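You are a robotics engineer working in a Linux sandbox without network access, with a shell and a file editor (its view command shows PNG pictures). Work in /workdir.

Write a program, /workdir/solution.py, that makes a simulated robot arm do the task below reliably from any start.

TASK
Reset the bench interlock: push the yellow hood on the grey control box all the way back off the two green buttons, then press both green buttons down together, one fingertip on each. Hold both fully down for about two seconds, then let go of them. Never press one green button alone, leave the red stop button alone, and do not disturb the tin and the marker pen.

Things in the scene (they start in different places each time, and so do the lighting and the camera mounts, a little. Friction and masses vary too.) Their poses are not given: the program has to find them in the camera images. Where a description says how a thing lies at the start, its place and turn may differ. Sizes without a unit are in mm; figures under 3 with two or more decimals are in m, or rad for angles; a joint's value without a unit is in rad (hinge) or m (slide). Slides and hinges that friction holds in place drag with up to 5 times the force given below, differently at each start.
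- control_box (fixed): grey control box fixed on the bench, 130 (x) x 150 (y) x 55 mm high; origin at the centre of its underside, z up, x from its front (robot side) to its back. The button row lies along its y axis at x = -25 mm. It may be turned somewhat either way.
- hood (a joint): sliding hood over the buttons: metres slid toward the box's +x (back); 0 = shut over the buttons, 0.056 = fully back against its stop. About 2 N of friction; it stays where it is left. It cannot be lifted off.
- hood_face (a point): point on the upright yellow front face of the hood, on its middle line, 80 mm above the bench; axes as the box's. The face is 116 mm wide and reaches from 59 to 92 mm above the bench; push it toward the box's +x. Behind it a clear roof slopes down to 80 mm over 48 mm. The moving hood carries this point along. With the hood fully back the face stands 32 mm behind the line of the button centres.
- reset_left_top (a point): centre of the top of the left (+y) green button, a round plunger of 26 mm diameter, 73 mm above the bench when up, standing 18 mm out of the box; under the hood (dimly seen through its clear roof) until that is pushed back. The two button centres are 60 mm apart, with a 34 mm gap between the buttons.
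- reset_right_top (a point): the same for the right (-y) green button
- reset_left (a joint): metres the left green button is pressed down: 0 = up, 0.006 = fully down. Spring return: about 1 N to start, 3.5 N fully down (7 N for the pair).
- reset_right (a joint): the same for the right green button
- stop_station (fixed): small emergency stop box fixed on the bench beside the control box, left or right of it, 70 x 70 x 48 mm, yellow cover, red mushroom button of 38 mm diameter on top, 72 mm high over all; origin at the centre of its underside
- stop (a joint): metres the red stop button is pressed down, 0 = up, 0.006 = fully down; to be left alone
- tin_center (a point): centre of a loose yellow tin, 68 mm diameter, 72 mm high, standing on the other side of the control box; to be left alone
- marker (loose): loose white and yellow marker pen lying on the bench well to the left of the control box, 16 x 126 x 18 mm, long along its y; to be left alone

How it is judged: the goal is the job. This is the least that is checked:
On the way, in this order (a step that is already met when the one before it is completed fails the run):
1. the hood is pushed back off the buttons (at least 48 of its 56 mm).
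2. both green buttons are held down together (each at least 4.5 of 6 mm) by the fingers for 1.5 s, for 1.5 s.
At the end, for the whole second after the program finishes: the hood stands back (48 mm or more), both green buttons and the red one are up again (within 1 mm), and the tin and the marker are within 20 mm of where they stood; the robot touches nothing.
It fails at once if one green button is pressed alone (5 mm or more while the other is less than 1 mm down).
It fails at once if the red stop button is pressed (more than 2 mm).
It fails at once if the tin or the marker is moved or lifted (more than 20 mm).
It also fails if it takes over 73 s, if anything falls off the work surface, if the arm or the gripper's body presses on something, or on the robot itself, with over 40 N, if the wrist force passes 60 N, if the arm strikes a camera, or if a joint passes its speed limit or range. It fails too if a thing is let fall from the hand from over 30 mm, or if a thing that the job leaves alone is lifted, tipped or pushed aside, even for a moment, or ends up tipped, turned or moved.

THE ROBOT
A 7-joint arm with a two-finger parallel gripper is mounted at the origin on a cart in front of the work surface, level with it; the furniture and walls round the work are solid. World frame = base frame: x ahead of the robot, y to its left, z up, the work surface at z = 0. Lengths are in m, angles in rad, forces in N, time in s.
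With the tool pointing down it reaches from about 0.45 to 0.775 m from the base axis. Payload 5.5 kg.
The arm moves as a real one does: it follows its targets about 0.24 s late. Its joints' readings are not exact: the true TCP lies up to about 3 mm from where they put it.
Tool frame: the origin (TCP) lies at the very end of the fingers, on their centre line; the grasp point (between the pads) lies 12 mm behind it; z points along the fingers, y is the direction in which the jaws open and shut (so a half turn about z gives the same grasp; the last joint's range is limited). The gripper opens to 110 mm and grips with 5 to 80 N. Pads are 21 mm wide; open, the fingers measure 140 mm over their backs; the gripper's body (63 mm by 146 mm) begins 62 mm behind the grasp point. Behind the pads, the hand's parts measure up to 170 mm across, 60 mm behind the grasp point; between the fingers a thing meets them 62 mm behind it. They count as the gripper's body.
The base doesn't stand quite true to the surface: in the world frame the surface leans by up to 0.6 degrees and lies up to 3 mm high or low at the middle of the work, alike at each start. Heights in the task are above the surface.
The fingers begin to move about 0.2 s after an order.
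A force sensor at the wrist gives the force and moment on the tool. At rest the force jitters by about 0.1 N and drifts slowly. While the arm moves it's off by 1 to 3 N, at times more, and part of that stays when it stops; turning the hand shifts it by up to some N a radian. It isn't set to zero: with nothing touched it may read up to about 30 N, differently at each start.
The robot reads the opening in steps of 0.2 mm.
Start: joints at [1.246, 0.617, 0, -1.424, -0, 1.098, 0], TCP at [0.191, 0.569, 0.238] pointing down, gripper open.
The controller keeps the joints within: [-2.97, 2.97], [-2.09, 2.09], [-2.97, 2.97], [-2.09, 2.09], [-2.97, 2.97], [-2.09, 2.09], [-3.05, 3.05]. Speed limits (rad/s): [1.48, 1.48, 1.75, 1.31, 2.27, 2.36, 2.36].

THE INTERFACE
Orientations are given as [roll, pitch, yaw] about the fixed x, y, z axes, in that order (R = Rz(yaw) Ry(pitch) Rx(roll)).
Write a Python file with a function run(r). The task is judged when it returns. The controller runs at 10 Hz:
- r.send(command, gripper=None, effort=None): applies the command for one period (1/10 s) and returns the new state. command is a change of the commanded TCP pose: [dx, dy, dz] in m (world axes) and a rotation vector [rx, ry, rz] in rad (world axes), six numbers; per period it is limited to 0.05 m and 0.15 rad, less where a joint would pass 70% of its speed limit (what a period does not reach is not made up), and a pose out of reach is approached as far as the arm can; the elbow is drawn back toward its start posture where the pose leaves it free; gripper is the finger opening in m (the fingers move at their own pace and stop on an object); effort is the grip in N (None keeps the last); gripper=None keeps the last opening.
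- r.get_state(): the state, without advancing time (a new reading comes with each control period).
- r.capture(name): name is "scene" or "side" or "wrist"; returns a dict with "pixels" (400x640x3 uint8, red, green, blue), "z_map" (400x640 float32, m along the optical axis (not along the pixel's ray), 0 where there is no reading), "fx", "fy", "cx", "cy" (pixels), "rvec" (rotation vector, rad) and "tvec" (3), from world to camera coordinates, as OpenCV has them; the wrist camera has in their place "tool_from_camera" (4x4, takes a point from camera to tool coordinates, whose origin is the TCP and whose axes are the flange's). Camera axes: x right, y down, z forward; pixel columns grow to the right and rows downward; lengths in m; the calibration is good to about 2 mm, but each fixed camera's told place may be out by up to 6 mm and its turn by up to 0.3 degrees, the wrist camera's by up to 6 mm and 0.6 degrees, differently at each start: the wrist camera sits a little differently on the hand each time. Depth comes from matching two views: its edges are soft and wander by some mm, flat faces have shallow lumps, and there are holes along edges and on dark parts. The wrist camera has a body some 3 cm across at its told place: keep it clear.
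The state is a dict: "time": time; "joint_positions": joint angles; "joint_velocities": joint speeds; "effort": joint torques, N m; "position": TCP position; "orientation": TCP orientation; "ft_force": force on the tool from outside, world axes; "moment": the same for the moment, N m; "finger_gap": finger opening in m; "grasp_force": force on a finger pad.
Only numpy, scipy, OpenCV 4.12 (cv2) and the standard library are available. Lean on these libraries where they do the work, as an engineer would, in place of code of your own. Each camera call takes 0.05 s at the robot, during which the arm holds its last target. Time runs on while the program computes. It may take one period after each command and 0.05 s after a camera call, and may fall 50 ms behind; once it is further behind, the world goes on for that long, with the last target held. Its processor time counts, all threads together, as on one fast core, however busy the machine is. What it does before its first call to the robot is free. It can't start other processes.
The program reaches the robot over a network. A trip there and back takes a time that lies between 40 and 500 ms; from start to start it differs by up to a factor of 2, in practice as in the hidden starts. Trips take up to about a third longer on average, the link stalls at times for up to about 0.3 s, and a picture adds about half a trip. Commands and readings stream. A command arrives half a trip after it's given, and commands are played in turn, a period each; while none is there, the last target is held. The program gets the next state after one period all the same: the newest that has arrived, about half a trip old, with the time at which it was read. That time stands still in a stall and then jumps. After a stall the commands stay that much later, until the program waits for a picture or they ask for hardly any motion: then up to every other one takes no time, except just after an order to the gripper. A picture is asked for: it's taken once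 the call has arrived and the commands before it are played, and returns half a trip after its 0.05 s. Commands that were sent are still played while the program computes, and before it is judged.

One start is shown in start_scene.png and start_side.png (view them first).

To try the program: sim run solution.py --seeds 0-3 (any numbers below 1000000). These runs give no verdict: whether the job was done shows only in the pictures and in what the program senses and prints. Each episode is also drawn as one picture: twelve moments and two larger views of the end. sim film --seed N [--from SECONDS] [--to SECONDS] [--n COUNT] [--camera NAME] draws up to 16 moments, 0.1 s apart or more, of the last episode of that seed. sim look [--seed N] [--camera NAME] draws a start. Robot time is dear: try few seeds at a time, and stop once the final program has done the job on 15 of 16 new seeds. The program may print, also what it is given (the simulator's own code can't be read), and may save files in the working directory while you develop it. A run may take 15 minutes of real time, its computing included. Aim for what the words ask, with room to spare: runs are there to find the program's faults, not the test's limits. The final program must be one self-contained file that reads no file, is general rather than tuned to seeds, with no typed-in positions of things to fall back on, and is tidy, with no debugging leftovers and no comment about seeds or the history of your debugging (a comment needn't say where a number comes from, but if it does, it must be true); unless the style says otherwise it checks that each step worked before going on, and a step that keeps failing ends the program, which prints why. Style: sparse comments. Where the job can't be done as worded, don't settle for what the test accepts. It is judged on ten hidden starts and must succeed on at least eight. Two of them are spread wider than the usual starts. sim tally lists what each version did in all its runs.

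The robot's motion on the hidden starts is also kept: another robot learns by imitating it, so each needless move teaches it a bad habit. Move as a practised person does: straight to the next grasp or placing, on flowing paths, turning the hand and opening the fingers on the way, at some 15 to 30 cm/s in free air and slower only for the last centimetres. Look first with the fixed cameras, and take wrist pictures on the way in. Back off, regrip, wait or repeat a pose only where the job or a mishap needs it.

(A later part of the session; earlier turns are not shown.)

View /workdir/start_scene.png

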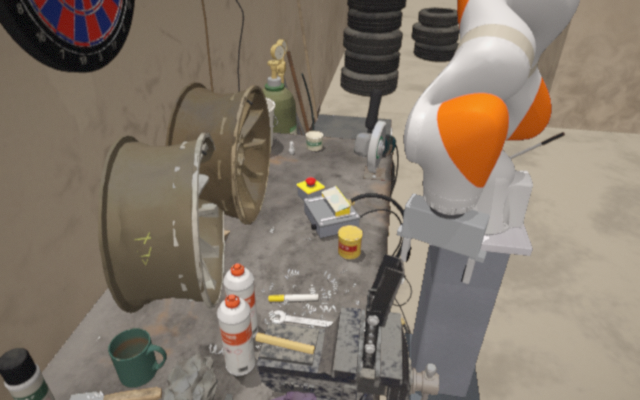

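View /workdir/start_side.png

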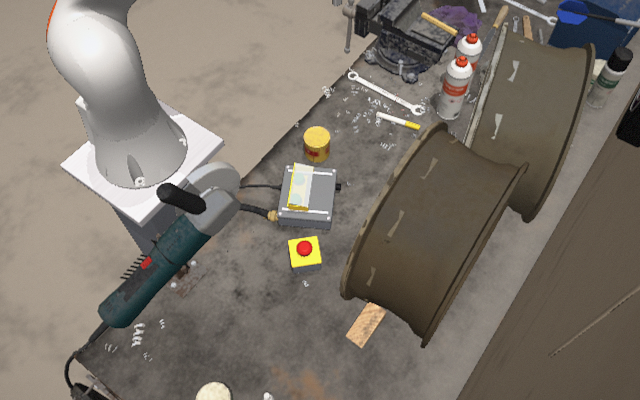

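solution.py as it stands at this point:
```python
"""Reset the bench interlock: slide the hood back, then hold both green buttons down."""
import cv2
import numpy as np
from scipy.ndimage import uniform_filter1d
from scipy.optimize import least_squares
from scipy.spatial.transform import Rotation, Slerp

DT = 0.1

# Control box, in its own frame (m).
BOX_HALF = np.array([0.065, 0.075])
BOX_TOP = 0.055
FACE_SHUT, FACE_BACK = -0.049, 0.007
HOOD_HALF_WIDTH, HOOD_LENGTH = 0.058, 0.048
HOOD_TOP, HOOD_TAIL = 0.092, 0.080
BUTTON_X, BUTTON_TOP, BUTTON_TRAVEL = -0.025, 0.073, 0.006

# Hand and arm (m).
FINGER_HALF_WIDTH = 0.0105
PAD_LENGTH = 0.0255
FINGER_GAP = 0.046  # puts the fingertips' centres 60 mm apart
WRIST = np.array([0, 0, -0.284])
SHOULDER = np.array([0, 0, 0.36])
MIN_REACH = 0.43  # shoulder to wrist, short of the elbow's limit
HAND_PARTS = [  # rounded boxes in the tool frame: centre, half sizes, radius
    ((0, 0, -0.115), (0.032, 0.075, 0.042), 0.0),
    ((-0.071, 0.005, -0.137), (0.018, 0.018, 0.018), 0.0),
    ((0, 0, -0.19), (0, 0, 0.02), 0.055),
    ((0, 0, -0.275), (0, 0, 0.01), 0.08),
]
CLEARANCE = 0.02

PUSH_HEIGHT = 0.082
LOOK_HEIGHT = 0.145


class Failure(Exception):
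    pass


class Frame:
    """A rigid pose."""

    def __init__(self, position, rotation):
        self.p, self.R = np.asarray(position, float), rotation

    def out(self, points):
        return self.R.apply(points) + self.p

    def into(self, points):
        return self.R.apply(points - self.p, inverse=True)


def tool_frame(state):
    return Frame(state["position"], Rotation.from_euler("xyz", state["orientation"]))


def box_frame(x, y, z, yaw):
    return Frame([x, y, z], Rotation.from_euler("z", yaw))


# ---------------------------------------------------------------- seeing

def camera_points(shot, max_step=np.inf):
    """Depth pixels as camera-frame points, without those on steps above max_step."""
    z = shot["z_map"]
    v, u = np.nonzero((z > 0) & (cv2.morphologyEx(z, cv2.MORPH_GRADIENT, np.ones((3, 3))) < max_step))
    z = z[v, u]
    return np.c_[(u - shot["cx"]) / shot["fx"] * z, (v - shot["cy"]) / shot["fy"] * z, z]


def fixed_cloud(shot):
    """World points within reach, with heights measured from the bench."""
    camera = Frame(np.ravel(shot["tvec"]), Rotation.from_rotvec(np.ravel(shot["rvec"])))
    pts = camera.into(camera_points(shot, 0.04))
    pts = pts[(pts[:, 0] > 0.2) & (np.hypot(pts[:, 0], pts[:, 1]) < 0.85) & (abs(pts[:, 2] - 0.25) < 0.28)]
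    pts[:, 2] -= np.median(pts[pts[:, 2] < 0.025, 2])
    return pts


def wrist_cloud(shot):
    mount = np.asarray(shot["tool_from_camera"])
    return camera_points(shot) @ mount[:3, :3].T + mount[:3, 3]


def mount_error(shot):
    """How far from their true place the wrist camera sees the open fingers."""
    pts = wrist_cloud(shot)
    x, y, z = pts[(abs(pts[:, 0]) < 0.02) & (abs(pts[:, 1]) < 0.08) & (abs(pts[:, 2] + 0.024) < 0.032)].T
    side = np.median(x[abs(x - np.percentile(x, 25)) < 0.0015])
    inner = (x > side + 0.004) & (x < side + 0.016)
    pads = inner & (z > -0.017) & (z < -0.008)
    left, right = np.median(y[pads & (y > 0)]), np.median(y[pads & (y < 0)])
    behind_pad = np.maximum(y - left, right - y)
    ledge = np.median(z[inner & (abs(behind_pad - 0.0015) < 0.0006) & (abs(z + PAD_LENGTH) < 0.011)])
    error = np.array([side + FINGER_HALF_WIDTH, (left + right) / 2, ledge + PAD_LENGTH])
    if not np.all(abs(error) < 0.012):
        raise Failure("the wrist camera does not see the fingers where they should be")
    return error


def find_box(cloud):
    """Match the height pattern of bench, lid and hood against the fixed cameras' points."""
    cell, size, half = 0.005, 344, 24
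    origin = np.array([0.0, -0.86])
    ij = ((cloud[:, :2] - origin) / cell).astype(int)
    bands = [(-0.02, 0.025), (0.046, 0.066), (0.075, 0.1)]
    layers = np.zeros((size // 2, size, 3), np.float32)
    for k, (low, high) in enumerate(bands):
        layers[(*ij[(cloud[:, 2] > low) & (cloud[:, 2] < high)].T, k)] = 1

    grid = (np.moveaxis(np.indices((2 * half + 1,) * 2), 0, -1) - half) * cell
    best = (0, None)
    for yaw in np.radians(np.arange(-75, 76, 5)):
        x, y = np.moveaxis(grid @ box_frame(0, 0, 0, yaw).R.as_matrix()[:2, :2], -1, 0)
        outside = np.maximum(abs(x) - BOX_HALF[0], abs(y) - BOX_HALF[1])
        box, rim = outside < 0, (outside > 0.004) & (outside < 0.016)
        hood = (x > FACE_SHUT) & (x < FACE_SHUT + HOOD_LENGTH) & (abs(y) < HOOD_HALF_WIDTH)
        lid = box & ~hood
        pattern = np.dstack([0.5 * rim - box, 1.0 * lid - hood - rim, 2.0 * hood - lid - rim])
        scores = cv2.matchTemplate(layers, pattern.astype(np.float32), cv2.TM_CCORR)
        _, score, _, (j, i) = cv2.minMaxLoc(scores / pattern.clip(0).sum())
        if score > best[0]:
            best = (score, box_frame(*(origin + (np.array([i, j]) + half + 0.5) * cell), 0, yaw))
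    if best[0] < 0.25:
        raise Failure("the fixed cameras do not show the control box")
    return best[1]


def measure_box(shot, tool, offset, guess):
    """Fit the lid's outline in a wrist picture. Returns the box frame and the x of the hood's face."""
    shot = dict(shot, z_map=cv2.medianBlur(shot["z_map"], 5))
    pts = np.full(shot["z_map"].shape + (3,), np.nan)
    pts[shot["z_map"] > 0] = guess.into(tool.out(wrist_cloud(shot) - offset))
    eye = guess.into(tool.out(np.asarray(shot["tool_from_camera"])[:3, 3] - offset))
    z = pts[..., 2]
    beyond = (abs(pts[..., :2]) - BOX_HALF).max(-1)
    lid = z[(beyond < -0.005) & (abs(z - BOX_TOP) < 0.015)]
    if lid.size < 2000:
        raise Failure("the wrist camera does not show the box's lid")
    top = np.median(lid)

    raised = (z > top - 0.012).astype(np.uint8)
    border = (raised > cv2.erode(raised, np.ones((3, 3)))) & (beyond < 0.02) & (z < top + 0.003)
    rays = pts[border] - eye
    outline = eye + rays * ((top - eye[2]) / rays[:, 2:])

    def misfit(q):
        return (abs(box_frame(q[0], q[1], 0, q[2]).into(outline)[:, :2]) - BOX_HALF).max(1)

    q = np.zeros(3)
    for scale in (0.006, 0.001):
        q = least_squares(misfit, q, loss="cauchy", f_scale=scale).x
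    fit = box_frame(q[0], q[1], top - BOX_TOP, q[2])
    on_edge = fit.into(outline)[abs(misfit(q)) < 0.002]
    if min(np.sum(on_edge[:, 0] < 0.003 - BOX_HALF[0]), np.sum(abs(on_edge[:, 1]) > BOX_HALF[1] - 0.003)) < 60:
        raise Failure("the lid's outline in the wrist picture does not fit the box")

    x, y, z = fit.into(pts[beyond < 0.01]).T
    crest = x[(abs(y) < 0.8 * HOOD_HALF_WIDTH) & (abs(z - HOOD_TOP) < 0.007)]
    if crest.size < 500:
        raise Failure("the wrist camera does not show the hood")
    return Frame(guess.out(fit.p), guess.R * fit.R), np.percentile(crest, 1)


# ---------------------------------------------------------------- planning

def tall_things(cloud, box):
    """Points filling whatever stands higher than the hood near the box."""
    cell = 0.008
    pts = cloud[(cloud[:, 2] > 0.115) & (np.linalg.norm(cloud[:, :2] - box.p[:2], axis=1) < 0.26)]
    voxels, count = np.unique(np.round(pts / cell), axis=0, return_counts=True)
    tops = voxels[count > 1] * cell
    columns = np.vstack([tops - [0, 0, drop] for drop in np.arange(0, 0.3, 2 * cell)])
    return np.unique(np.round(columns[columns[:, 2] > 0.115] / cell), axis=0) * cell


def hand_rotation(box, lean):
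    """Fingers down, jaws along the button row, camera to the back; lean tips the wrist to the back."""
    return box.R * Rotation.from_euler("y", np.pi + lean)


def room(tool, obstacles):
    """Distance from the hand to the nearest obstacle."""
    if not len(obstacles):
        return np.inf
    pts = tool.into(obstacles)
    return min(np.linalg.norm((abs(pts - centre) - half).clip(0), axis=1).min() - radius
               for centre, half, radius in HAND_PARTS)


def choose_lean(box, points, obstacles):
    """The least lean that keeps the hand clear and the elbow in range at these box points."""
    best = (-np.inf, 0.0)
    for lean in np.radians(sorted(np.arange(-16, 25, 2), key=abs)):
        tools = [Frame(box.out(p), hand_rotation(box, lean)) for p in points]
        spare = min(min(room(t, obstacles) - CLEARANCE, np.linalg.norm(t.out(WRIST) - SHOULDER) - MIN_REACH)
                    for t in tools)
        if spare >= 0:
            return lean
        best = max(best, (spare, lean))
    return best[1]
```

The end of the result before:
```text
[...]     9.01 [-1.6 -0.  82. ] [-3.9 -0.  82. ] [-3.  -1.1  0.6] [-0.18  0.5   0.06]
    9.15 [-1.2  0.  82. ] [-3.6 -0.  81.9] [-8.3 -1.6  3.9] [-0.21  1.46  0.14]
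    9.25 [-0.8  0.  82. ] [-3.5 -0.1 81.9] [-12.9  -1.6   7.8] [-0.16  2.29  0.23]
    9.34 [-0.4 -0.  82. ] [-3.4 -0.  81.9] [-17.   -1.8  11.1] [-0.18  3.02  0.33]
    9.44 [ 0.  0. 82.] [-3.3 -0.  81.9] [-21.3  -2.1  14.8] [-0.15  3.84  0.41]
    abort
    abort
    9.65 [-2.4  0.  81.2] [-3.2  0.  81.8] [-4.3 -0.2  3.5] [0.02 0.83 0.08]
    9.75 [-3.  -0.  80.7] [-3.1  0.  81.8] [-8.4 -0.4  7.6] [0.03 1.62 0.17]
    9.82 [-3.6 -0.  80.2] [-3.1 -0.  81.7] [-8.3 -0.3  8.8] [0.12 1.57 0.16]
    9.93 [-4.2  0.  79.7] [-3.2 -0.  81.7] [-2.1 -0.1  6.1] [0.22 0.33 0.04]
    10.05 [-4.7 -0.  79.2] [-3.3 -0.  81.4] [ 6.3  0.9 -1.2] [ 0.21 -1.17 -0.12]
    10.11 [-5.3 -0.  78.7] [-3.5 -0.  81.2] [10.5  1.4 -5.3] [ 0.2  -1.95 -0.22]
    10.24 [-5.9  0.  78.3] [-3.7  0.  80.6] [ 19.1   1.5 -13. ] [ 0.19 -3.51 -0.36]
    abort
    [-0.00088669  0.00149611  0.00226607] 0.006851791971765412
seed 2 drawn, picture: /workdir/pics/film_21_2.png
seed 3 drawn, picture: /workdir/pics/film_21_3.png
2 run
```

```bash
cd /workdir; python3 - <<'E'
s=open('solution.py').read()
s=s.replace("from scipy.spatial.transform import Rotation, Slerp","from scipy.spatial.transform import Rotation")
s=s.replace('''CLEARANCE = 0.02

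PUSH_HEIGHT = 0.082
LOOK_HEIGHT = 0.145
''','''CLEARANCE = 0.02
STIFFNESS = 15000.0  # N per m that the target leads the blocked hand

PUSH_HEIGHT = (BUTTON_TOP + HOOD_TOP) / 2
LOOK_HEIGHT = 0.145
RUN_UP = 0.018  # gap between fingers and hood on the way down
FEEL_FROM = 0.0015  # the last stretch before an end stop is felt out
STOP_TOLERANCE = 0.004
BUTTON_FORCE = 7.0
SEAT_FORCE = 6.0  # extra force that shows an end stop
MAX_FORCE = 35.0
HOLD_TIME = 1.8  # link and arm delays bring this to about 2 s
TRIES = 3
''')
s=s.replace('''    def out(self, points):
        return self.R.apply(points) + self.p

    def into(self, points):
        return self.R.apply(points - self.p, inverse=True)
''','''    def out(self, points):
        return points @ self.R.as_matrix().T + self.p

    def into(self, points):
        return (points - self.p) @ self.R.as_matrix()
''')
a=s.index("def camera_points");b=s.index("def mount_error")
s=s[:a]+'''def point_map(shot, z):
    """Camera-frame point for each pixel of the depth image z; NaN where there is no reading."""
    lens = np.array([[shot["fx"], 0, shot["cx"]], [0, shot["fy"], shot["cy"]], [0, 0, 1]])
    v, u = np.indices(z.shape, np.float32)
    z = np.where(z > 0, z, np.nan)
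    return np.dstack([u * z, v * z, z]) @ np.linalg.inv(lens).T


def fixed_cloud(shot):
    """World points within reach, with heights measured from the bench."""
    z = shot["z_map"]
    smooth = cv2.morphologyEx(z, cv2.MORPH_GRADIENT, np.ones((3, 3))) < 0.04
    world = Frame(np.ravel(shot["tvec"]), Rotation.from_rotvec(np.ravel(shot["rvec"])))
    pts = world.into(point_map(shot, z)[smooth])
    pts = pts[(pts[:, 0] > 0.2) & (np.hypot(pts[:, 0], pts[:, 1]) < 0.85) & (abs(pts[:, 2] - 0.25) < 0.28)]
    pts[:, 2] -= np.median(pts[pts[:, 2] < 0.025, 2])
    return pts


def told_mount(shot):
    mount = np.asarray(shot["tool_from_camera"])
    return Frame(mount[:3, 3], Rotation.from_matrix(mount[:3, :3]))


'''+s[b:]
s=s.replace('''def mount_error(shot):
    """How far from their true place the wrist camera sees the open fingers."""
    pts = wrist_cloud(shot)
''','''def calibrate_mount(shot):
    """The wrist camera's pose on the hand, shifted so that it sees the open fingers where they are."""
    mount = told_mount(shot)
    pts = mount.out(point_map(shot, shot["z_map"])[shot["z_map"] < 0.2])
''')
s=s.replace('''def told_mount(shot):
    mount = np.asarray(shot["tool_from_camera"])
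    return Frame(mount[:3, 3], Rotation.from_matrix(mount[:3, :3]))


''','').replace('''    mount = told_mount(shot)
''','''    told = np.asarray(shot["tool_from_camera"])
    mount = Frame(told[:3, 3], Rotation.from_matrix(told[:3, :3]))
''')
s=s.replace("    return error\n","    return Frame(mount.p - error, mount.R)\n")
s=s.replace('''    def into(self, points):
        return (points - self.p) @ self.R.as_matrix()
''','''    def into(self, points):
        return (points - self.p) @ self.R.as_matrix()

    def __mul__(self, other):
        return Frame(self.out(other.p), self.R * other.R)
''')
a=s.index("def measure_box");b=s.index("    z = pts[..., 2]")
s=s[:a]+'''def measure_box(shot, camera, guess):
    """Fit the lid's outline in a wrist picture. Returns the box frame and the x of the hood's face."""
    eye = guess.into(camera.p)
    pts = Frame(eye, guess.R.inv() * camera.R).out(point_map(shot, cv2.medianBlur(shot["z_map"], 5)))
'''+s[b:]
s=s.replace("(abs(pts[..., :2]) - BOX_HALF).max(-1)","outside_box(pts)").replace("(abs(box_frame(q[0], q[1], 0, q[2]).into(outline)[:, :2]) - BOX_HALF).max(1)","outside_box(box_frame(q[0], q[1], 0, q[2]).into(outline))")
s=s.replace("Frame(guess.out(fit.p), guess.R * fit.R)","guess * fit")
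s=s.replace('''        x, y = np.moveaxis(grid @ box_frame(0, 0, 0, yaw).R.as_matrix()[:2, :2], -1, 0)
        outside = np.maximum(abs(x) - BOX_HALF[0], abs(y) - BOX_HALF[1])
''','''        local = grid @ box_frame(0, 0, 0, yaw).R.as_matrix()[:2, :2]
        x, y, outside = local[..., 0], local[..., 1], outside_box(local)
''')
s=s.replace('''

# ---------------------------------------------------------------- seeing
''','''

def outside_box(points):
    """How far box-frame points lie outside the box's outline, seen from above."""
    return np.maximum(abs(points[..., 0]) - BOX_HALF[0], abs(points[..., 1]) - BOX_HALF[1])


# ---------------------------------------------------------------- seeing
''')
a=s.index("def hand_rotation");b=s.index("def room")
s=s[:a]+'''def hand_pose(box, x, z, lean):
    """Fingers down on the box's middle line, camera to the back; lean tips the wrist to the back."""
    return box * Frame([x, 0, z], Rotation.from_euler("y", np.pi + lean))


def finger_lead(lean):
    """How far ahead of the TCP the fingers meet the hood's face."""
    return FINGER_HALF_WIDTH * np.cos(lean) + (HOOD_TOP - PUSH_HEIGHT) * max(np.tan(lean), 0)


'''+s[b:]
s=s.replace("at these box points","at these (x, z) places").replace("[Frame(box.out(p), hand_rotation(box, lean)) for p in points]","[hand_pose(box, x, z, lean) for x, z in places]").replace("def choose_lean(box, points,","def choose_lean(box, places,")
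s+='''

# ---------------------------------------------------------------- moving

class Arm:
    def __init__(self, robot):
        self.robot = robot
        self.state = robot.get_state()
        self.target = tool_frame(self.state)
        self.gripper = None
        self.tare()

    def tare(self):
        self.zero = np.array(self.state["ft_force"])

    def force(self):
        return self.state["ft_force"] - self.zero

    def step(self, pose):
        turn = (pose.R * self.target.R.inv()).as_rotvec()
        self.state = self.robot.send(np.r_[pose.p - self.target.p, turn], gripper=self.gripper)
        self.target, self.gripper = pose, None

    def hold(self, periods):
        for _ in range(periods):
            self.step(self.target)

    def move(self, legs, blend=3, guarded=True):
        """Flow through (pose, speed) legs with rounded corners. Returns the forces met on the way."""
        start = self.target
        knots, times = [np.r_[start.p, 0, 0, 0]], [0.0]
        for pose, speed in legs:
            knots.append(np.r_[pose.p, (pose.R * start.R.inv()).as_rotvec()])
            shift, turn = np.linalg.norm((knots[-1] - knots[-2]).reshape(2, 3), axis=1)
            times.append(times[-1] + max(shift / speed, turn / 0.8, 0.01))
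        clock = DT * np.arange(2 - blend, np.ceil(times[-1] / DT) + blend)
        path = np.column_stack([np.interp(clock, times, axis) for axis in np.transpose(knots)])
        for _ in range(2):
            path = uniform_filter1d(path, blend, axis=0, mode="nearest")
        path[-1] = knots[-1]

        forces = []
        for q in path:
            self.step(Frame(q[:3], Rotation.from_rotvec(q[3:]) * start.R))
            forces.append(self.force())
            if guarded and np.linalg.norm(forces[-1]) > MAX_FORCE:
                self.step(tool_frame(self.state))
                raise Failure("the hand ran into something")
        return np.array(forces)

    def seat(self, stop, direction, force):
        """Feel forward until the hand is resisted with this force; true if that happens at the stop.

        The target never leads the measured hand by much, which bounds the force at any link delay.
        """
        lead = (force + 8.0) / STIFFNESS
        for _ in range(60):
            past = (self.state["position"] - stop) @ direction
            if -self.force() @ direction > force:
                return abs(past) < STOP_TOLERANCE
            if past > STOP_TOLERANCE:
                break
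            slack = lead - (self.target.p - self.state["position"]) @ direction
            self.step(Frame(self.target.p + np.clip(slack, 0, 0.0005) * direction, self.target.R))
        return False


# ---------------------------------------------------------------- the job

class Job:
    def __init__(self, robot):
        self.robot = robot
        cloud = np.vstack([fixed_cloud(robot.capture(name)) for name in ("scene", "side")])
        self.mount = calibrate_mount(robot.capture("wrist"))
        self.box, self.face = find_box(cloud), FACE_SHUT

        obstacles = tall_things(cloud, self.box)
        self.front = FACE_SHUT - FINGER_HALF_WIDTH - RUN_UP
        self.entry_lean = choose_lean(self.box, [(self.front, LOOK_HEIGHT), (self.front, PUSH_HEIGHT)], obstacles)
        self.lean = choose_lean(
            self.box, [(FACE_BACK - FINGER_HALF_WIDTH, PUSH_HEIGHT), (BUTTON_X, BUTTON_TOP - BUTTON_TRAVEL)], obstacles)
        self.arm = Arm(robot)

    def look(self):
        """Measure box and hood with the wrist camera, as the hand comes to rest."""
        arm, trouble = self.arm, Failure("the arm does not come to rest")
        for _ in range(TRIES + 1):
            arm.hold(2)
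            shot = self.robot.capture("wrist")
            arm.state = self.robot.get_state()
            if np.abs(arm.state["joint_velocities"]).max() > 0.04:
                continue
            tool = tool_frame(arm.state)
            if np.linalg.norm(tool.p - arm.target.p) > 0.003:
                arm.target = tool
            try:
                self.box, self.face = measure_box(shot, tool * self.mount, self.box)
            except Failure as failure:
                trouble = failure
                continue
            arm.tare()
            return
        raise trouble

    def approach(self):
        self.arm.gripper = FINGER_GAP
        self.arm.move([(hand_pose(self.box, self.front, LOOK_HEIGHT, self.entry_lean), 0.28)], blend=5)
        self.look()
        if abs(self.arm.state["finger_gap"] - FINGER_GAP) > 0.003:
            raise Failure("the fingers did not close to the buttons' spacing")

    def rise(self):
        x, _, z = self.box.into(self.arm.target.p)
        if z < LOOK_HEIGHT - 0.01:
            self.arm.move([(Frame(self.box.out([x, 0, LOOK_HEIGHT]), self.arm.target.R), 0.15)], guarded=False)

    def push_hood(self):
        """Slide the hood to its stop with both fingers, passing above the buttons."""
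        box, back = self.box, self.box.R.apply([1, 0, 0])
        touch = self.face - finger_lead(self.entry_lean)
        stop = FACE_BACK - finger_lead(self.lean)
        forces = self.arm.move([
            (hand_pose(box, touch - RUN_UP, PUSH_HEIGHT + 0.008, self.entry_lean), 0.16),
            (hand_pose(box, touch - RUN_UP + 0.005, PUSH_HEIGHT, self.entry_lean), 0.08),
            (hand_pose(box, touch, PUSH_HEIGHT, self.entry_lean), 0.06),
            (hand_pose(box, stop - FEEL_FROM, PUSH_HEIGHT, self.lean), 0.07),
        ])
        drag = np.clip(np.median(-forces[-3:] @ back), 2.0, 12.0)
        return self.arm.seat(box.out([stop, 0, PUSH_HEIGHT]), back, drag + SEAT_FORCE)

    def press_buttons(self):
        """Press both buttons to the bottom and keep them there."""
        arm, box, down = self.arm, self.box, np.array([0, 0, -1.0])
        # A leaning fingertip presses with its lower edge, which is kept well on the button.
        x = BUTTON_X - np.clip(0.06 * self.lean, -0.006, 0.006)
        top = BUTTON_TOP + FINGER_HALF_WIDTH * abs(np.sin(self.lean))
        bottom = top - BUTTON_TRAVEL
        arm.move([
            (hand_pose(box, x, top + 0.008, self.lean), 0.08),
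            (hand_pose(box, x, bottom + FEEL_FROM, self.lean), 0.025),
        ])
        if not arm.seat(box.out([x, 0, bottom]), down, BUTTON_FORCE + SEAT_FORCE):
            return False
        until = arm.state["time"] + HOLD_TIME
        while arm.state["time"] < until:
            arm.hold(1)
            if -arm.force() @ down < BUTTON_FORCE:
                return False
        return True

    def open_hood(self):
        for _ in range(TRIES):
            if self.push_hood():
                return
            self.arm.move([(Frame(self.arm.target.p - self.box.R.apply([0.006, 0, 0]), self.arm.target.R), 0.05)],
                          guarded=False)
            self.rise()
            self.look()
            if self.hood_is_back():
                return
        raise Failure("the hood does not go all the way back")

    def hood_is_back(self):
        return self.face > FACE_BACK - STOP_TOLERANCE

    def reset(self):
        for _ in range(TRIES):
            held = self.press_buttons()
            self.rise()
            self.look()
            if not self.hood_is_back():
                raise Failure("the hood is not standing at its stop")
            if held:
                return
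        raise Failure("the buttons could not be held fully down")


def run(r):
    job = None
    try:
        job = Job(r)
        job.approach()
        job.open_hood()
        job.reset()
        print("Done: hood pushed back, both buttons held and released.")
    except Failure as failure:
        print(f"Stopped: {failure}.")
        if job:
            job.rise()
'''
open('solution.py','w').write(s)
E
cat > dbg_tail.py <<'E'

_run=run
VERBOSE=__V__
class Spy:
    def __init__(s,r):s.r=r;s.log=[]
    def send(s,c,gripper=None,effort=None):
        st=s.r.send(c,gripper=gripper,effort=effort);s.log.append((st,np.array(c)));return st
    def get_state(s):return s.r.get_state()
    def capture(s,n):
        c=s.r.capture(n);s.caps.append((n,round(s.r.get_state()['time'],2)));return c
_mb=measure_box;BOX=[]
def measure_box(*a):
    b,f=_mb(*a);BOX.append(b);print('box',b.p.round(4),b.R.as_rotvec(degrees=True)[2].round(1),'vs guess',((b.p-a[2].p)*1000).round(1),'face',round(f*1000,1));return b,f
_cl=choose_lean
def choose_lean(*a):
    l=_cl(*a);print('lean',round(np.degrees(l)),'room',round(min(room(hand_pose(a[0],x,z,l),a[2]) for x,z in a[1]),3));return l
_seat=Arm.seat
def seat(self,stop,d,f):
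    t=self.state['time'];ok=_seat(self,stop,d,f);print('seat',ok,'thr %.1f past %.1f mm, %.1f s'%(f,(self.state['position']-stop)@d*1000,self.state['time']-t));return ok
Arm.seat=seat
def run(r):
    s=Spy(r);s.caps=[];_run(s);print(s.caps)
    b=BOX[0];T=np.array([x['time'] for x,_ in s.log]);P=b.into(np.array([x['position'] for x,_ in s.log]))*1000
    k=np.argmax(P[:,2]<140)
    F=np.array([x['ft_force'] for x,_ in s.log]);M=np.array([x['moment'] for x,_ in s.log]);F=b.R.apply(F-F[k],inverse=True);M=b.R.apply(M-M[k],inverse=True)
    h=(P[:,2]<73)&(F[:,2]>9)
    if h.any():
        f=np.median(F[h],0);m=np.median(M[h],0)
        print('held %.2f s F'%np.ptp(T[h]),f.round(1),'left-right %.1f N'%((m[0]-.19*f[1])/.03),'pos',np.median(P[h],0).round(1),'q4 %.2f'%min(x['joint_positions'][3] for x,_ in s.log))
    if VERBOSE:
        for i in range(k-3,len(T)):print(round(T[i],2),(b.R.apply(s.log[i][1][:3],inverse=True)*1000).round(1),P[i].round(1),F[i].round(1),M[i].round(2))
E
mk(){ { cat solution.py; sed "s/__V__/$1/" dbg_tail.py; } > dbg.py; }; mk 1; sim run dbg.py --seeds 2,3
```

```text
seed 2: ran (18.28 s, 0.33 s of it while the program computed)
  peaks (forces smoothed over 0.04 s; joint_speed as a share of its limit): {'wrist_N': 41.21, 'joint_speed': 0.34}
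  printed:
    lean 16 room 0.022
    lean 0 room 0.05
    box [0.5104 0.0453 0.0013] 5.1 vs guess [ -2.1 -12.2   1.3] face -41.9
    seat True thr 13.0 past -0.7 mm, 3.4 s
    seat True thr 13.0 past -1.5 mm, 1.0 s
    box [0.5103 0.0443 0.0025] 5.1 vs guess [-0.1 -0.9  1.2] face 6.4
    Done: hood pushed back, both buttons held and released.
    [('scene', 0.28), ('side', 0.62), ('wrist', 0.92), ('wrist', 4.73), ('wrist', 5.39), ('wrist', 5.96), ('wrist', 16.79)]
    held 2.37 s F [-4.9 -0.3 40.4] left-right 14.1 N pos [-24.3   0.   68.2] q4 -1.89
    6.26 [  0.3  -2.4 -10.4] [-74.3  12.1 143.6] [-0.3  0.2  0. ] [-0.    0.01  0.  ]
    6.36 [  0.7  -2.9 -13.3] [-74.3  11.9 142.9] [-0.7  0.5 -0.1] [-0.02  0.   -0.01]
    6.46 [  1.5  -2.7 -13.2] [-74.1  11.3 140.4] [-0.7  0.7  0.7] [-0.01 -0.01  0.  ]
    6.56 [ 2.8 -1.7 -9.6] [-73.8  10.  134.7] [0. 0. 0.] [0. 0. 0.]
    6.62 [ 4.3 -0.7 -5.4] [-73.6   8.7 129.1] [-1.1 -0.5 -0.6] [-0.   -0.01  0.02]
    6.73 [ 5.6 -0.2 -2. ] [-73.2   6.6 119.5] [ 0.4  0.5 -0.5] [-0.02  0.01 -0.01]
    6.86 [ 6.3 -0.  -0.4] [-71.7   4.1 107.2] [-0.3  0.2 -0.1] [-0.02  0.01  0.01]
    6.96 [6.7 0.  0. ] [-69.5   2.3  98.1] [-0.7  0.3 -0.7] [-0.03 -0.01  0.01]
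    7.05 [ 6.9 -0.   0. ] [-66.4   1.3  91.8] [-0.9  0.5 -1. ] [-0.03  0.02  0.02]
    7.12 [ 7. -0.  0.] [-63.5   0.8  88.4] [-0.   0.3 -0.7] [-0.02 -0.02  0.01]
    7.24 [7. 0. 0.] [-56.9   0.3  84.8] [-0.7 -0.3 -0.3] [-0.02  0.01  0.01]
    7.33 [ 6.9 -0.   0. ] [-51.8   0.2  83.6] [-8.   1.   9.2] [0.27 1.69 0.16]
    7.46 [ 6. -0.  0.] [-43.8   0.1  82.8] [-7.3  0.3  9. ] [0.31 1.63 0.16]
    7.56 [4.3 0.  0. ] [-37.    0.1  82.4] [-7.2  0.1  4.8] [0.13 1.53 0.22]
    7.62 [2.1 0.  0. ] [-33.    0.   82.3] [-7.5 -0.8  1.5] [-0.04  1.48  0.23]
    7.76 [0.7 0.  0. ] [-23.7  -0.   81.9] [-8.7 -0.2 -6. ] [-0.3   1.49  0.23]
    7.86 [0. 0. 0.] [-17.6   0.   81.9] [-8.7 -0.8 -5.7] [-0.27  1.57  0.2 ]
    7.96 [0. 0. 0.] [-12.8  -0.   82. ] [-8.  -0.6 -5.8] [-0.27  1.61  0.19]
    8.03 [0. 0. 0.] [-10.2  -0.   82. ] [-7.6 -0.2 -6. ] [-0.25  1.65  0.16]
    8.13 [0. 0. 0.] [-8.  -0.  82.1] [-7.6 -0.3 -6. ] [-0.26  1.66  0.15]
    8.25 [0. 0. 0.] [-6.7  0.  82.1] [-7.6 -0.3 -6.5] [-0.27  1.67  0.14]
    8.35 [0. 0. 0.] [-6.2 -0.1 82.2] [-7.5 -0.4 -6.5] [-0.28  1.68  0.15]
    8.44 [0.2 0.  0. ] [-6.  -0.1 82.1] [-7.3 -0.9 -7.2] [-0.31  1.69  0.14]
    8.56 [ 0.2 -0.   0. ] [-5.9 -0.  82.2] [-7.4 -0.7 -7. ] [-0.28  1.69  0.14]
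    8.66 [0.1 0.  0. ] [-5.9 -0.  82.1] [-7.4 -0.7 -7.1] [-0.31  1.72  0.13]
    8.76 [0. 0. 0.] [-5.8 -0.  82.2] [-7.5 -0.7 -7.2] [-0.33  1.7   0.13]
    8.86 [ 0.1 -0.   0. ] [-5.7 -0.  82.2] [-7.5 -0.8 -7.1] [-0.33  1.71  0.14]
    8.91 [ 0.1 -0.   0. ] [-5.6 -0.  82.2] [-7.4 -0.7 -7. ] [-0.32  1.71  0.12]
    9.06 [0.1 0.  0. ] [-5.5 -0.  82.1] [-7.4 -0.9 -7.1] [-0.31  1.7   0.15]
    9.12 [0.2 0.  0. ] [-5.4 -0.  82.1] [-7.2 -0.9 -7.2] [-0.33  1.69  0.12]
    9.26 [ 0.1 -0.   0. ] [-5.3 -0.  82.1] [-7.3 -0.7 -7.2] [-0.33  1.7   0.13]
    9.35 [0.1 0.  0. ] [-5.2 -0.  82.2] [-7.3 -0.8 -7.2] [-0.35  1.69  0.12]
    9.43 [ 0.1 -0.   0. ] [-5.1 -0.  82.1] [-7.3 -0.6 -7.1] [-0.33  1.72  0.13]
    9.56 [ 0.1 -0.   0. ] [-5.  -0.  82.1] [-7.5 -1.1 -7.2] [-0.35  1.71  0.12]
    9.62 [ 0.1 -0.   0. ] [-4.9 -0.  82.2] [-7.5 -1.  -7.3] [-0.35  1.71  0.14]
    9.76 [ 0.1 -0.   0. ] [-4.8 -0.1 82.2] [-7.6 -1.1 -7.1] [-0.33  1.7   0.15]
    9.85 [ 0.1 -0.   0. ] [-4.7 -0.  82.2] [-7.5 -1.  -7.1] [-0.35  1.69  0.15]
    9.95 [0.1 0.  0. ] [-4.6 -0.1 82.2] [-7.6 -0.8 -7.3] [-0.37  1.69  0.11]
    10.06 [0.1 0.  0. ] [-4.6 -0.1 82.1] [-7.5 -1.1 -7.1] [-0.36  1.7   0.12]
    10.16 [ 0. -0.  0.] [-4.5 -0.  82.1] [-7.5 -0.9 -7.3] [-0.36  1.7   0.15]
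    10.26 [ 0.1 -0.   0. ] [-4.3 -0.  82.1] [-7.5 -1.2 -7.1] [-0.36  1.71  0.13]
    10.36 [0.1 0.  0. ] [-4.3 -0.1 82.1] [-8.3 -1.2 -7. ] [-0.37  1.87  0.14]
    10.44 [0. 0. 0.] [-4.3 -0.  82.1] [-8.8 -1.1 -6.6] [-0.38  1.99  0.15]
    10.54 [ 0. -0.  0.] [-4.3 -0.  82.1] [-9.7 -1.2 -6.4] [-0.38  2.11  0.16]
    10.65 [0. 0. 0.] [-4.2 -0.1 82.1] [-10.5  -1.2  -5.7] [-0.38  2.29  0.17]
    10.76 [0. 0. 0.] [-4.2 -0.1 82.1] [-11.7  -1.   -4.9] [-0.37  2.47  0.18]
    10.86 [0. 0. 0.] [-4.2 -0.  82.1] [-12.5  -1.2  -4.1] [-0.35  2.62  0.2 ]
    10.96 [0. 0. 0.] [-4.2 -0.1 82.1] [-12.9  -1.5  -3.8] [-0.35  2.73  0.23]
    11.01 [0. 0. 0.] [-4.2 -0.  82.1] [-13.2  -1.4  -3.4] [-0.34  2.75  0.21]
    11.16 [ 0. -0.  0.] [-4.2 -0.1 82.1] [-13.7  -1.4  -3.1] [-0.33  2.86  0.23]
    11.25 [-0.9 -0.  -0.1] [-4.2 -0.1 82.1] [-14.1  -1.3  -3. ] [-0.34  2.91  0.24]
    11.34 [-2.7 -0.  -0.2] [-4.2 -0.1 82.1] [-14.3  -1.4  -2.8] [-0.35  2.95  0.24]
    11.45 [-5.1 -0.  -0.4] [-4.2 -0.  82.1] [-14.4  -1.6  -2.7] [-0.33  2.99  0.24]
    11.53 [-5.8  0.  -0.8] [-4.1 -0.1 82.1] [-13.8  -1.5  -3.1] [-0.35  2.87  0.22]
    11.61 [-4.7  0.  -1.3] [-4.2 -0.1 82.1] [-10.9  -1.2  -4.8] [-0.38  2.32  0.17]
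    11.74 [-2.3  0.  -1.9] [-4.9 -0.  82.2] [-0.4  0.2 -0.3] [-0.01  0.35  0.03]
    11.86 [-0.7  0.  -2.3] [-7.9 -0.  82.1] [-0.2 -0.2 -0.3] [-0.02  0.35  0.02]
    11.96 [ 0.   0.  -2.4] [-12.1  -0.   81.6] [-0.6  0.4  0.2] [-0.01  0.37  0.01]
    12.02 [ 0.   0.  -2.1] [-14.8   0.   81.1] [-1.   0.2 -0.5] [-0.02  0.37  0.02]
    12.16 [ 0.   0.  -1.5] [-20.3  -0.   79.3] [-1.   0.7 -0.7] [-0.02  0.4   0.02]
    12.22 [ 0.   0.  -0.7] [-22.    0.   78.1] [-0.4 -0.3 -0.4] [-0.02  0.4   0.03]
    12.35 [ 0.  -0.  -0.2] [-23.7  -0.   75.6] [-0.7  0.1 -0.2] [-0.02  0.39  0.01]
    12.44 [0. 0. 0.] [-24.2   0.   73.7] [1.9 0.1 2.1] [ 0.02 -0.08  0.01]
    12.53 [0. 0. 0.] [-24.3  -0.   72.1] [ 2.7 -0.   2.9] [ 0.02 -0.29 -0.  ]
    12.65 [0. 0. 0.] [-24.3   0.   70.5] [ 3.2 -0.   4.7] [ 0.01 -0.46 -0.  ]
    12.75 [0. 0. 0.] [-24.4  -0.   69.6] [3.7 0.2 5.4] [ 0.04 -0.47  0.  ]
    12.86 [ 0.   0.  -0.3] [-24.4   0.   69.2] [3.4 0.2 5.8] [ 0.02 -0.49  0.01]
    12.93 [ 0.   0.  -0.4] [-24.4   0.   69. ] [ 3.2 -0.1  5.9] [-0.   -0.48  0.  ]
    13.05 [ 0.   0.  -0.2] [-24.3  -0.   68.9] [3.5 0.2 5.9] [ 0.02 -0.47 -0.01]
    13.16 [ 0.   0.  -0.1] [-24.3   0.   68.8] [3.2 0.1 6. ] [ 0.03 -0.47 -0.01]
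    13.23 [ 0.   0.  -0.1] [-24.4   0.   68.7] [3.3 0.2 6.2] [ 0.04 -0.46  0.01]
    13.36 [ 0.   0.  -0.1] [-24.3  -0.   68.5] [ 1.3 -0.2 15.6] [ 0.27 -0.01  0.  ]
    13.46 [0. 0. 0.] [-24.3   0.   68.4] [-0.6 -0.4 23. ] [0.36 0.35 0.02]
    13.54 [0. 0. 0.] [-24.3  -0.   68.3] [-2.  -0.3 28.1] [0.37 0.67 0.02]
    13.65 [0. 0. 0.] [-24.3   0.   68.3] [-3.1 -0.3 33.1] [0.39 0.9  0.02]
    13.76 [0. 0. 0.] [-24.3   0.   68.2] [-4.  -0.4 37. ] [0.38 1.12 0.01]
    13.86 [0. 0. 0.] [-24.3  -0.   68.2] [-4.5 -0.4 38.9] [0.39 1.23 0.02]
    13.94 [0. 0. 0.] [-24.3   0.   68.2] [-4.7 -0.3 39.5] [0.37 1.28 0.01]
    14.02 [0. 0. 0.] [-24.3   0.   68.2] [-4.9 -0.2 40.1] [0.37 1.32 0.01]
    14.13 [0. 0. 0.] [-24.3   0.   68.2] [-4.9 -0.4 40.4] [0.38 1.31 0.02]
    14.25 [0. 0. 0.] [-24.3   0.   68.2] [-4.9 -0.3 40.5] [0.36 1.33 0.02]
    14.35 [0. 0. 0.] [-24.3   0.   68.2] [-5.1 -0.3 40.7] [0.36 1.33 0.01]
    14.43 [0. 0. 0.] [-24.3   0.   68.1] [-5.1 -0.3 40.4] [0.37 1.33 0.02]
    14.54 [0. 0. 0.] [-24.3   0.   68.2] [-5.2 -0.2 40.6] [0.37 1.34 0.02]
    14.64 [0. 0. 0.] [-24.3   0.   68.2] [-5.1 -0.2 40.6] [0.37 1.34 0.03]
    14.71 [0. 0. 0.] [-24.3   0.   68.2] [-5.  -0.2 40.6] [0.37 1.33 0.  ]
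    14.82 [0. 0. 0.] [-24.3   0.   68.2] [-5.1 -0.4 40.6] [0.37 1.34 0.02]
    14.96 [0. 0. 0.] [-24.3   0.   68.2] [-5.1 -0.3 40.5] [0.35 1.37 0.01]
    15.06 [0. 0. 0.] [-24.3   0.   68.2] [-5.1 -0.3 40.6] [0.36 1.35 0.01]
    15.14 [0. 0. 0.] [-24.3   0.   68.2] [-4.9 -0.3 40.6] [0.35 1.35 0.01]
    15.22 [0. 0. 0.] [-24.3   0.   68.2] [-5.  -0.5 40.6] [ 0.35  1.35 -0.01]
    15.35 [-0.   0.   1.7] [-24.2   0.   68.2] [-5.3 -0.3 40.4] [0.38 1.35 0.02]
    15.44 [0. 0. 5.] [-24.3  -0.   68.2] [-5.  -0.3 40.7] [0.36 1.33 0.02]
    15.55 [ 0.  0. 10.] [-24.3   0.   68.1] [-5.  -0.4 40.7] [0.34 1.34 0.  ]
    15.65 [ 0.   0.  13.3] [-24.3  -0.   68.2] [-4.3 -0.4 35.4] [0.33 1.18 0.03]
    15.72 [ 0.  0. 15.] [-24.4   0.   68.5] [ 0.4 -0.5 15.3] [0.21 0.18 0.01]
    15.86 [ 0.   0.  13.6] [-24.4  -0.   71.5] [2.9 0.  3.2] [-0.09 -0.35  0.01]
    15.92 [ 0.   0.  10.6] [-24.7  -0.   75. ] [ 0.5  0.9 -0.2] [-0.03  0.32  0.01]
    16.06 [0.  0.  5.9] [-24.9   0.   86.6] [-0.7  0.6 -1. ] [-0.    0.37 -0.  ]
    16.14 [0.  0.  2.3] [-24.8   0.   96.4] [-1.9  0.4 -0.9] [-0.02  0.36  0.01]
    16.25 [ 0.  -0.   0.3] [-24.7   0.  110.3] [-0.8 -0.1 -0.1] [-0.02  0.4   0.02]
    16.32 [0. 0. 0.] [-24.6   0.  119.5] [-0.3  0.4  0.7] [-0.02  0.38  0.01]
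    16.44 [0. 0. 0.] [-24.7  -0.  131.1] [-0.7  0.5 -0.1] [-0.01  0.38  0.01]
seed 3: ran (14.26 s, 0.26 s of it while the program computed)
  peaks (forces smoothed over 0.04 s; joint_speed as a share of its limit): {'wrist_N': 34.96, 'joint_speed': 0.4}
  printed:
    lean 0 room 0.048
    lean 0 room 0.093
    box [0.4952 0.1221 0.0007] 21.0 vs guess [-2.3 -5.4  0.7] face -41.3
    seat True thr 8.7 past -0.4 mm, 1.8 s
    seat True thr 13.0 past -2.4 mm, 0.4 s
    box [0.4945 0.1231 0.0029] 21.2 vs guess [-0.7  1.   2.2] face 6.5
    Done: hood pushed back, both buttons held and released.
    [('scene', 0.21), ('side', 0.54), ('wrist', 0.82), ('wrist', 4.3), ('wrist', 12.85)]
    held 2.18 s F [-1.5 -0.2 34. ] left-right 22.2 N pos [-24.2  -0.   69.1] q4 -2.02
    4.51 [ 0.4 -0.5 -5.3] [-73.4   5.7 144.4] [-0.1 -0.7 -0.4] [-0.05  0.01  0.01]
    4.6 [  0.7  -1.1 -10.6] [-73.4   5.7 144.3] [-0.1 -0.8 -0.3] [-0.02  0.01  0.02]
    4.7 [  1.2  -1.3 -13.5] [-73.3   5.5 143.2] [ 0.1 -0.5  0.2] [-0.01  0.02 -0.01]
    4.82 [  1.9  -1.2 -13.3] [-73.    5.1 139.4] [0. 0. 0.] [0. 0. 0.]
    4.91 [ 3.1 -0.8 -9.6] [-72.5   4.4 133.4] [ 0.1  0.3 -0.6] [-0.01  0.01 -0.02]
    4.98 [ 4.5 -0.3 -5.3] [-71.9   3.8 126.8] [-0.3 -0.4 -0.8] [0.   0.   0.01]
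    5.11 [ 5.6 -0.1 -2. ] [-70.3   2.5 113.6] [ 0. -2. -1.] [-0.01  0.02 -0.  ]
    5.18 [ 6.3  0.  -0.4] [-68.9   1.7 105.6] [-0.5 -1.2 -1.4] [-0.02  0.01  0.02]
    5.32 [ 6.7 -0.   0. ] [-64.9   0.7  94. ] [ 0.2 -1.7 -0.9] [-0.04  0.02  0.01]
    5.42 [ 6.9 -0.   0. ] [-60.7   0.3  88.6] [-0.  -0.7 -1. ] [-0.03  0.01  0.01]
    5.52 [ 7. -0.  0.] [-55.4   0.2  85.5] [-0.1 -0.7 -1.6] [-0.    0.01 -0.  ]
    5.6 [ 7. -0.  0.] [-50.6   0.1  84.1] [-2.3 -0.8  1.1] [0.03 0.44 0.05]
    5.72 [6.5 0.  0. ] [-43.4   0.   83.1] [-2.2 -0.1  2.4] [0.04 0.46 0.06]
    5.81 [ 5.3 -0.   0. ] [-37.6   0.   82.8] [-2.4 -0.9  1.5] [0.02 0.46 0.05]
    5.91 [3.3 0.  0. ] [-31.    0.   82.6] [-3.3 -0.3  1.3] [0.02 0.46 0.05]
    6.02 [ 1.4 -0.   0. ] [-23.9   0.   82.5] [-2.4 -1.   1.3] [-0.01  0.45  0.04]
    6.11 [ 0.3 -0.   0. ] [-18.2   0.   82.5] [-1.8 -1.3  2.1] [-0.03  0.42  0.05]
    6.21 [0. 0. 0.] [-13.1  -0.   82.5] [-2.2 -1.7  1.9] [-0.07  0.41  0.06]
    6.31 [0. 0. 0.] [-9.5  0.  82.5] [-1.8 -1.1  1.7] [-0.07  0.39  0.04]
    6.4 [0. 0. 0.] [-7.4 -0.  82.5] [-1.3 -1.2  0.9] [-0.12  0.37  0.06]
    6.52 [0. 0. 0.] [-6.1 -0.  82.5] [-2.2 -1.4  1.4] [-0.12  0.39  0.05]
    6.61 [ 0. -0.  0.] [-5.6 -0.  82.5] [-1.8 -1.3  1.6] [-0.08  0.38  0.04]
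    6.69 [ 0.5 -0.   0. ] [-5.4 -0.  82.5] [-1.9 -1.1  1.4] [-0.09  0.39  0.04]
    6.78 [0.2 0.  0. ] [-5.2 -0.  82.5] [-1.8 -1.3  1.5] [-0.12  0.38  0.04]
    6.91 [ 0.2 -0.   0. ] [-5.2 -0.  82.5] [-2.  -1.5  1.5] [-0.13  0.4   0.04]
    7.02 [0.1 0.  0. ] [-5.  -0.  82.5] [-2.  -1.5  1.5] [-0.13  0.4   0.04]
    7.12 [0.2 0.  0. ] [-4.7 -0.  82.5] [-1.9 -1.5  1.3] [-0.13  0.4   0.03]
    7.22 [0.3 0.  0. ] [-4.5 -0.  82.5] [-1.9 -1.7  1. ] [-0.12  0.39  0.05]
    7.31 [ 0.2 -0.   0. ] [-4.4 -0.1 82.5] [-2.1 -1.8  1.1] [-0.12  0.37  0.06]
    7.4 [0.2 0.  0. ] [-4.2 -0.  82.5] [-2.1 -1.7  1.1] [-0.13  0.38  0.06]
    7.5 [0.2 0.  0. ] [-4.1 -0.  82.5] [-3.3 -2.   1.8] [-0.16  0.66  0.06]
    7.6 [0.1 0.  0. ] [-4.  -0.  82.5] [-5.3 -2.1  3.2] [-0.19  0.98  0.08]
    7.72 [0.1 0.  0. ] [-3.9 -0.1 82.4] [-7.4 -2.3  4.5] [-0.22  1.33  0.09]
    7.79 [ 0.1 -0.   0. ] [-3.9 -0.  82.5] [-8.4 -2.3  5.3] [-0.19  1.57  0.1 ]
    7.89 [0. 0. 0.] [-3.9 -0.  82.4] [-9.8 -2.3  6.4] [-0.22  1.84  0.1 ]
    8.01 [-0.9 -0.  -0.1] [-3.8 -0.  82.4] [-11.3  -2.6   7.7] [-0.21  2.1   0.15]
    8.12 [-2.7 -0.  -0.2] [-3.8 -0.  82.4] [-12.4  -2.8   8.6] [-0.23  2.29  0.15]
    8.2 [-5.1 -0.  -0.4] [-3.8 -0.  82.4] [-12.3  -2.6   8.9] [-0.23  2.33  0.17]
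    8.31 [-5.8 -0.  -0.8] [-3.9 -0.1 82.4] [-8.2 -2.3  6.2] [-0.21  1.52  0.1 ]
    8.42 [-4.7  0.  -1.3] [-4.7 -0.  82.4] [ 0.4 -1.1 -0.8] [-0.03 -0.02 -0.01]
    8.49 [-2.3  0.  -1.9] [-6.4  0.  82.2] [ 0.5 -1.  -1. ] [-0.01 -0.02 -0.01]
    8.61 [-0.7  0.  -2.3] [-11.   -0.   81.7] [ 0.7 -0.8 -1. ] [-0.02 -0.01  0.01]
    8.72 [ 0.   0.  -2.4] [-16.   -0.   80.8] [-0.2 -0.6 -1. ] [-0.03  0.02 -0.02]
    8.81 [ 0.   0.  -2.1] [-19.5  -0.   79.7] [-0.2 -1.  -0.6] [-0.02  0.02 -0.01]
    8.92 [ 0.   0.  -1.5] [-22.3  -0.   77.8] [-0.1 -1.  -0.9] [-0.01  0.02  0.01]
    8.98 [ 0.   0.  -0.7] [-23.2  -0.   76.7] [ 0.8 -1.2 -0.6] [-0.02 -0.    0.01]
    9.1 [ 0.   0.  -0.2] [-24.   -0.   74.1] [ 3.5 -0.5  2.1] [ 0.04 -0.55 -0.01]
    9.21 [0. 0. 0.] [-24.2  -0.   72.1] [ 4.2 -0.4  3.9] [ 0.07 -0.82 -0.  ]
    9.31 [0. 0. 0.] [-24.3  -0.1  70.7] [ 4.6 -0.4  5.1] [ 0.11 -0.97 -0.03]
    9.41 [0. 0. 0.] [-24.2  -0.   69.8] [ 5.1 -0.1  5.4] [ 0.11 -0.99 -0.01]
    9.52 [ 0.   0.  -0.1] [-24.3  -0.   69.4] [ 2.5 -0.3 18.3] [ 0.49 -0.45 -0.03]
    9.62 [0. 0. 0.] [-24.2  -0.   69.3] [ 1.  -0.3 24.6] [ 0.62 -0.14 -0.  ]
    9.72 [0. 0. 0.] [-24.2  -0.   69.2] [ 0.3 -0.2 27.7] [0.64 0.05 0.  ]
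    9.81 [0. 0. 0.] [-24.2  -0.   69.2] [-0.6 -0.1 30.4] [ 0.67  0.19 -0.01]
    9.92 [0. 0. 0.] [-24.2  -0.   69.1] [-1.  -0.  32.6] [0.66 0.31 0.01]
    10.01 [0. 0. 0.] [-24.2  -0.   69.2] [-1.3 -0.1 33.4] [0.69 0.34 0.01]
    10.08 [0. 0. 0.] [-24.2  -0.   69.1] [-1.5 -0.  33.7] [0.67 0.37 0.01]
    10.21 [0. 0. 0.] [-24.2  -0.   69.1] [-1.4  0.  34.1] [0.67 0.38 0.01]
    10.31 [0. 0. 0.] [-24.2  -0.   69.2] [-1.6 -0.1 34.1] [0.68 0.4  0.01]
    10.42 [0. 0. 0.] [-24.2  -0.   69.1] [-1.6 -0.1 34.3] [0.65 0.39 0.01]
    10.52 [0. 0. 0.] [-24.2  -0.   69.2] [-1.6 -0.2 34.2] [0.66 0.41 0.  ]
    10.62 [0. 0. 0.] [-24.2  -0.   69.2] [-1.8 -0.1 34.1] [ 0.67  0.4  -0.  ]
    10.72 [0. 0. 0.] [-24.2  -0.   69.1] [-1.6 -0.3 34.1] [ 0.64  0.41 -0.  ]
    10.82 [0. 0. 0.] [-24.2  -0.   69.1] [-1.4 -0.2 34.3] [0.65 0.43 0.02]
    10.92 [0. 0. 0.] [-24.2  -0.   69.1] [-1.7 -0.2 34.1] [0.62 0.42 0.  ]
    11.02 [0. 0. 0.] [-24.2  -0.1  69.1] [-1.6 -0.1 34.2] [ 0.62  0.41 -0.  ]
    11.08 [0. 0. 0.] [-24.2  -0.   69.1] [-1.4 -0.1 34. ] [ 0.65  0.43 -0.02]
    11.21 [0. 0. 0.] [-24.3  -0.   69.1] [-1.5 -0.2 34.1] [ 0.64  0.41 -0.01]
    11.32 [0. 0. 0.] [-24.2  -0.   69.1] [-1.8 -0.2 34. ] [ 0.62  0.41 -0.  ]
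    11.42 [0.  0.  1.7] [-24.2  -0.   69.1] [-1.6 -0.3 34. ] [0.63 0.43 0.01]
    11.51 [0. 0. 5.] [-24.2  -0.   69.1] [-1.7 -0.2 34. ] [ 0.64  0.42 -0.01]
    11.59 [ 0.  0. 10.] [-24.2  -0.1  69.1] [-1.7 -0.2 33.9] [ 0.6   0.43 -0.  ]
    11.7 [ 0.   0.  13.3] [-24.3  -0.   69.3] [ 0.6 -0.6 22.2] [ 0.53 -0.03 -0.01]
    11.8 [ 0.  0. 15.] [-24.3  -0.1  70.3] [ 4.9 -0.5  4.1] [ 0.01 -1.02 -0.02]
    11.92 [ 0.   0.  13.5] [-24.6  -0.   74.6] [ 3.  -1.1  0.6] [-0.05 -0.43 -0.01]
    12.0 [ 0.   0.  10.4] [-25.   -0.   80.4] [ 0.5 -0.4 -2.2] [-0.03  0.01  0.02]
    12.11 [0.  0.  5.5] [-24.9   0.   91.5] [ 0.3 -0.9 -1. ] [-0.01 -0.02  0.01]
    12.22 [0. 0. 2.] [-24.7  -0.  104.9] [-0.7 -1.  -0.2] [ 0.    0.01 -0.  ]
    12.32 [0.  0.  0.2] [-24.6   0.  117.5] [-0.  -0.4 -0.6] [-0.01  0.01 -0.01]
    12.42 [0. 0. 0.] [-24.7  -0.  128.2] [ 0.6 -0.7 -0.5] [-0.03 -0.01  0.  ]
    12.49 [0. 0. 0.] [-24.7  -0.  134.3] [ 0.7 -1.  -0.3] [-0.02  0.01  0.  ]
seed 2 drawn, picture: /workdir/pics/film_23_2.png
seed 3 drawn, picture: /workdir/pics/film_23_3.png
2 run
```

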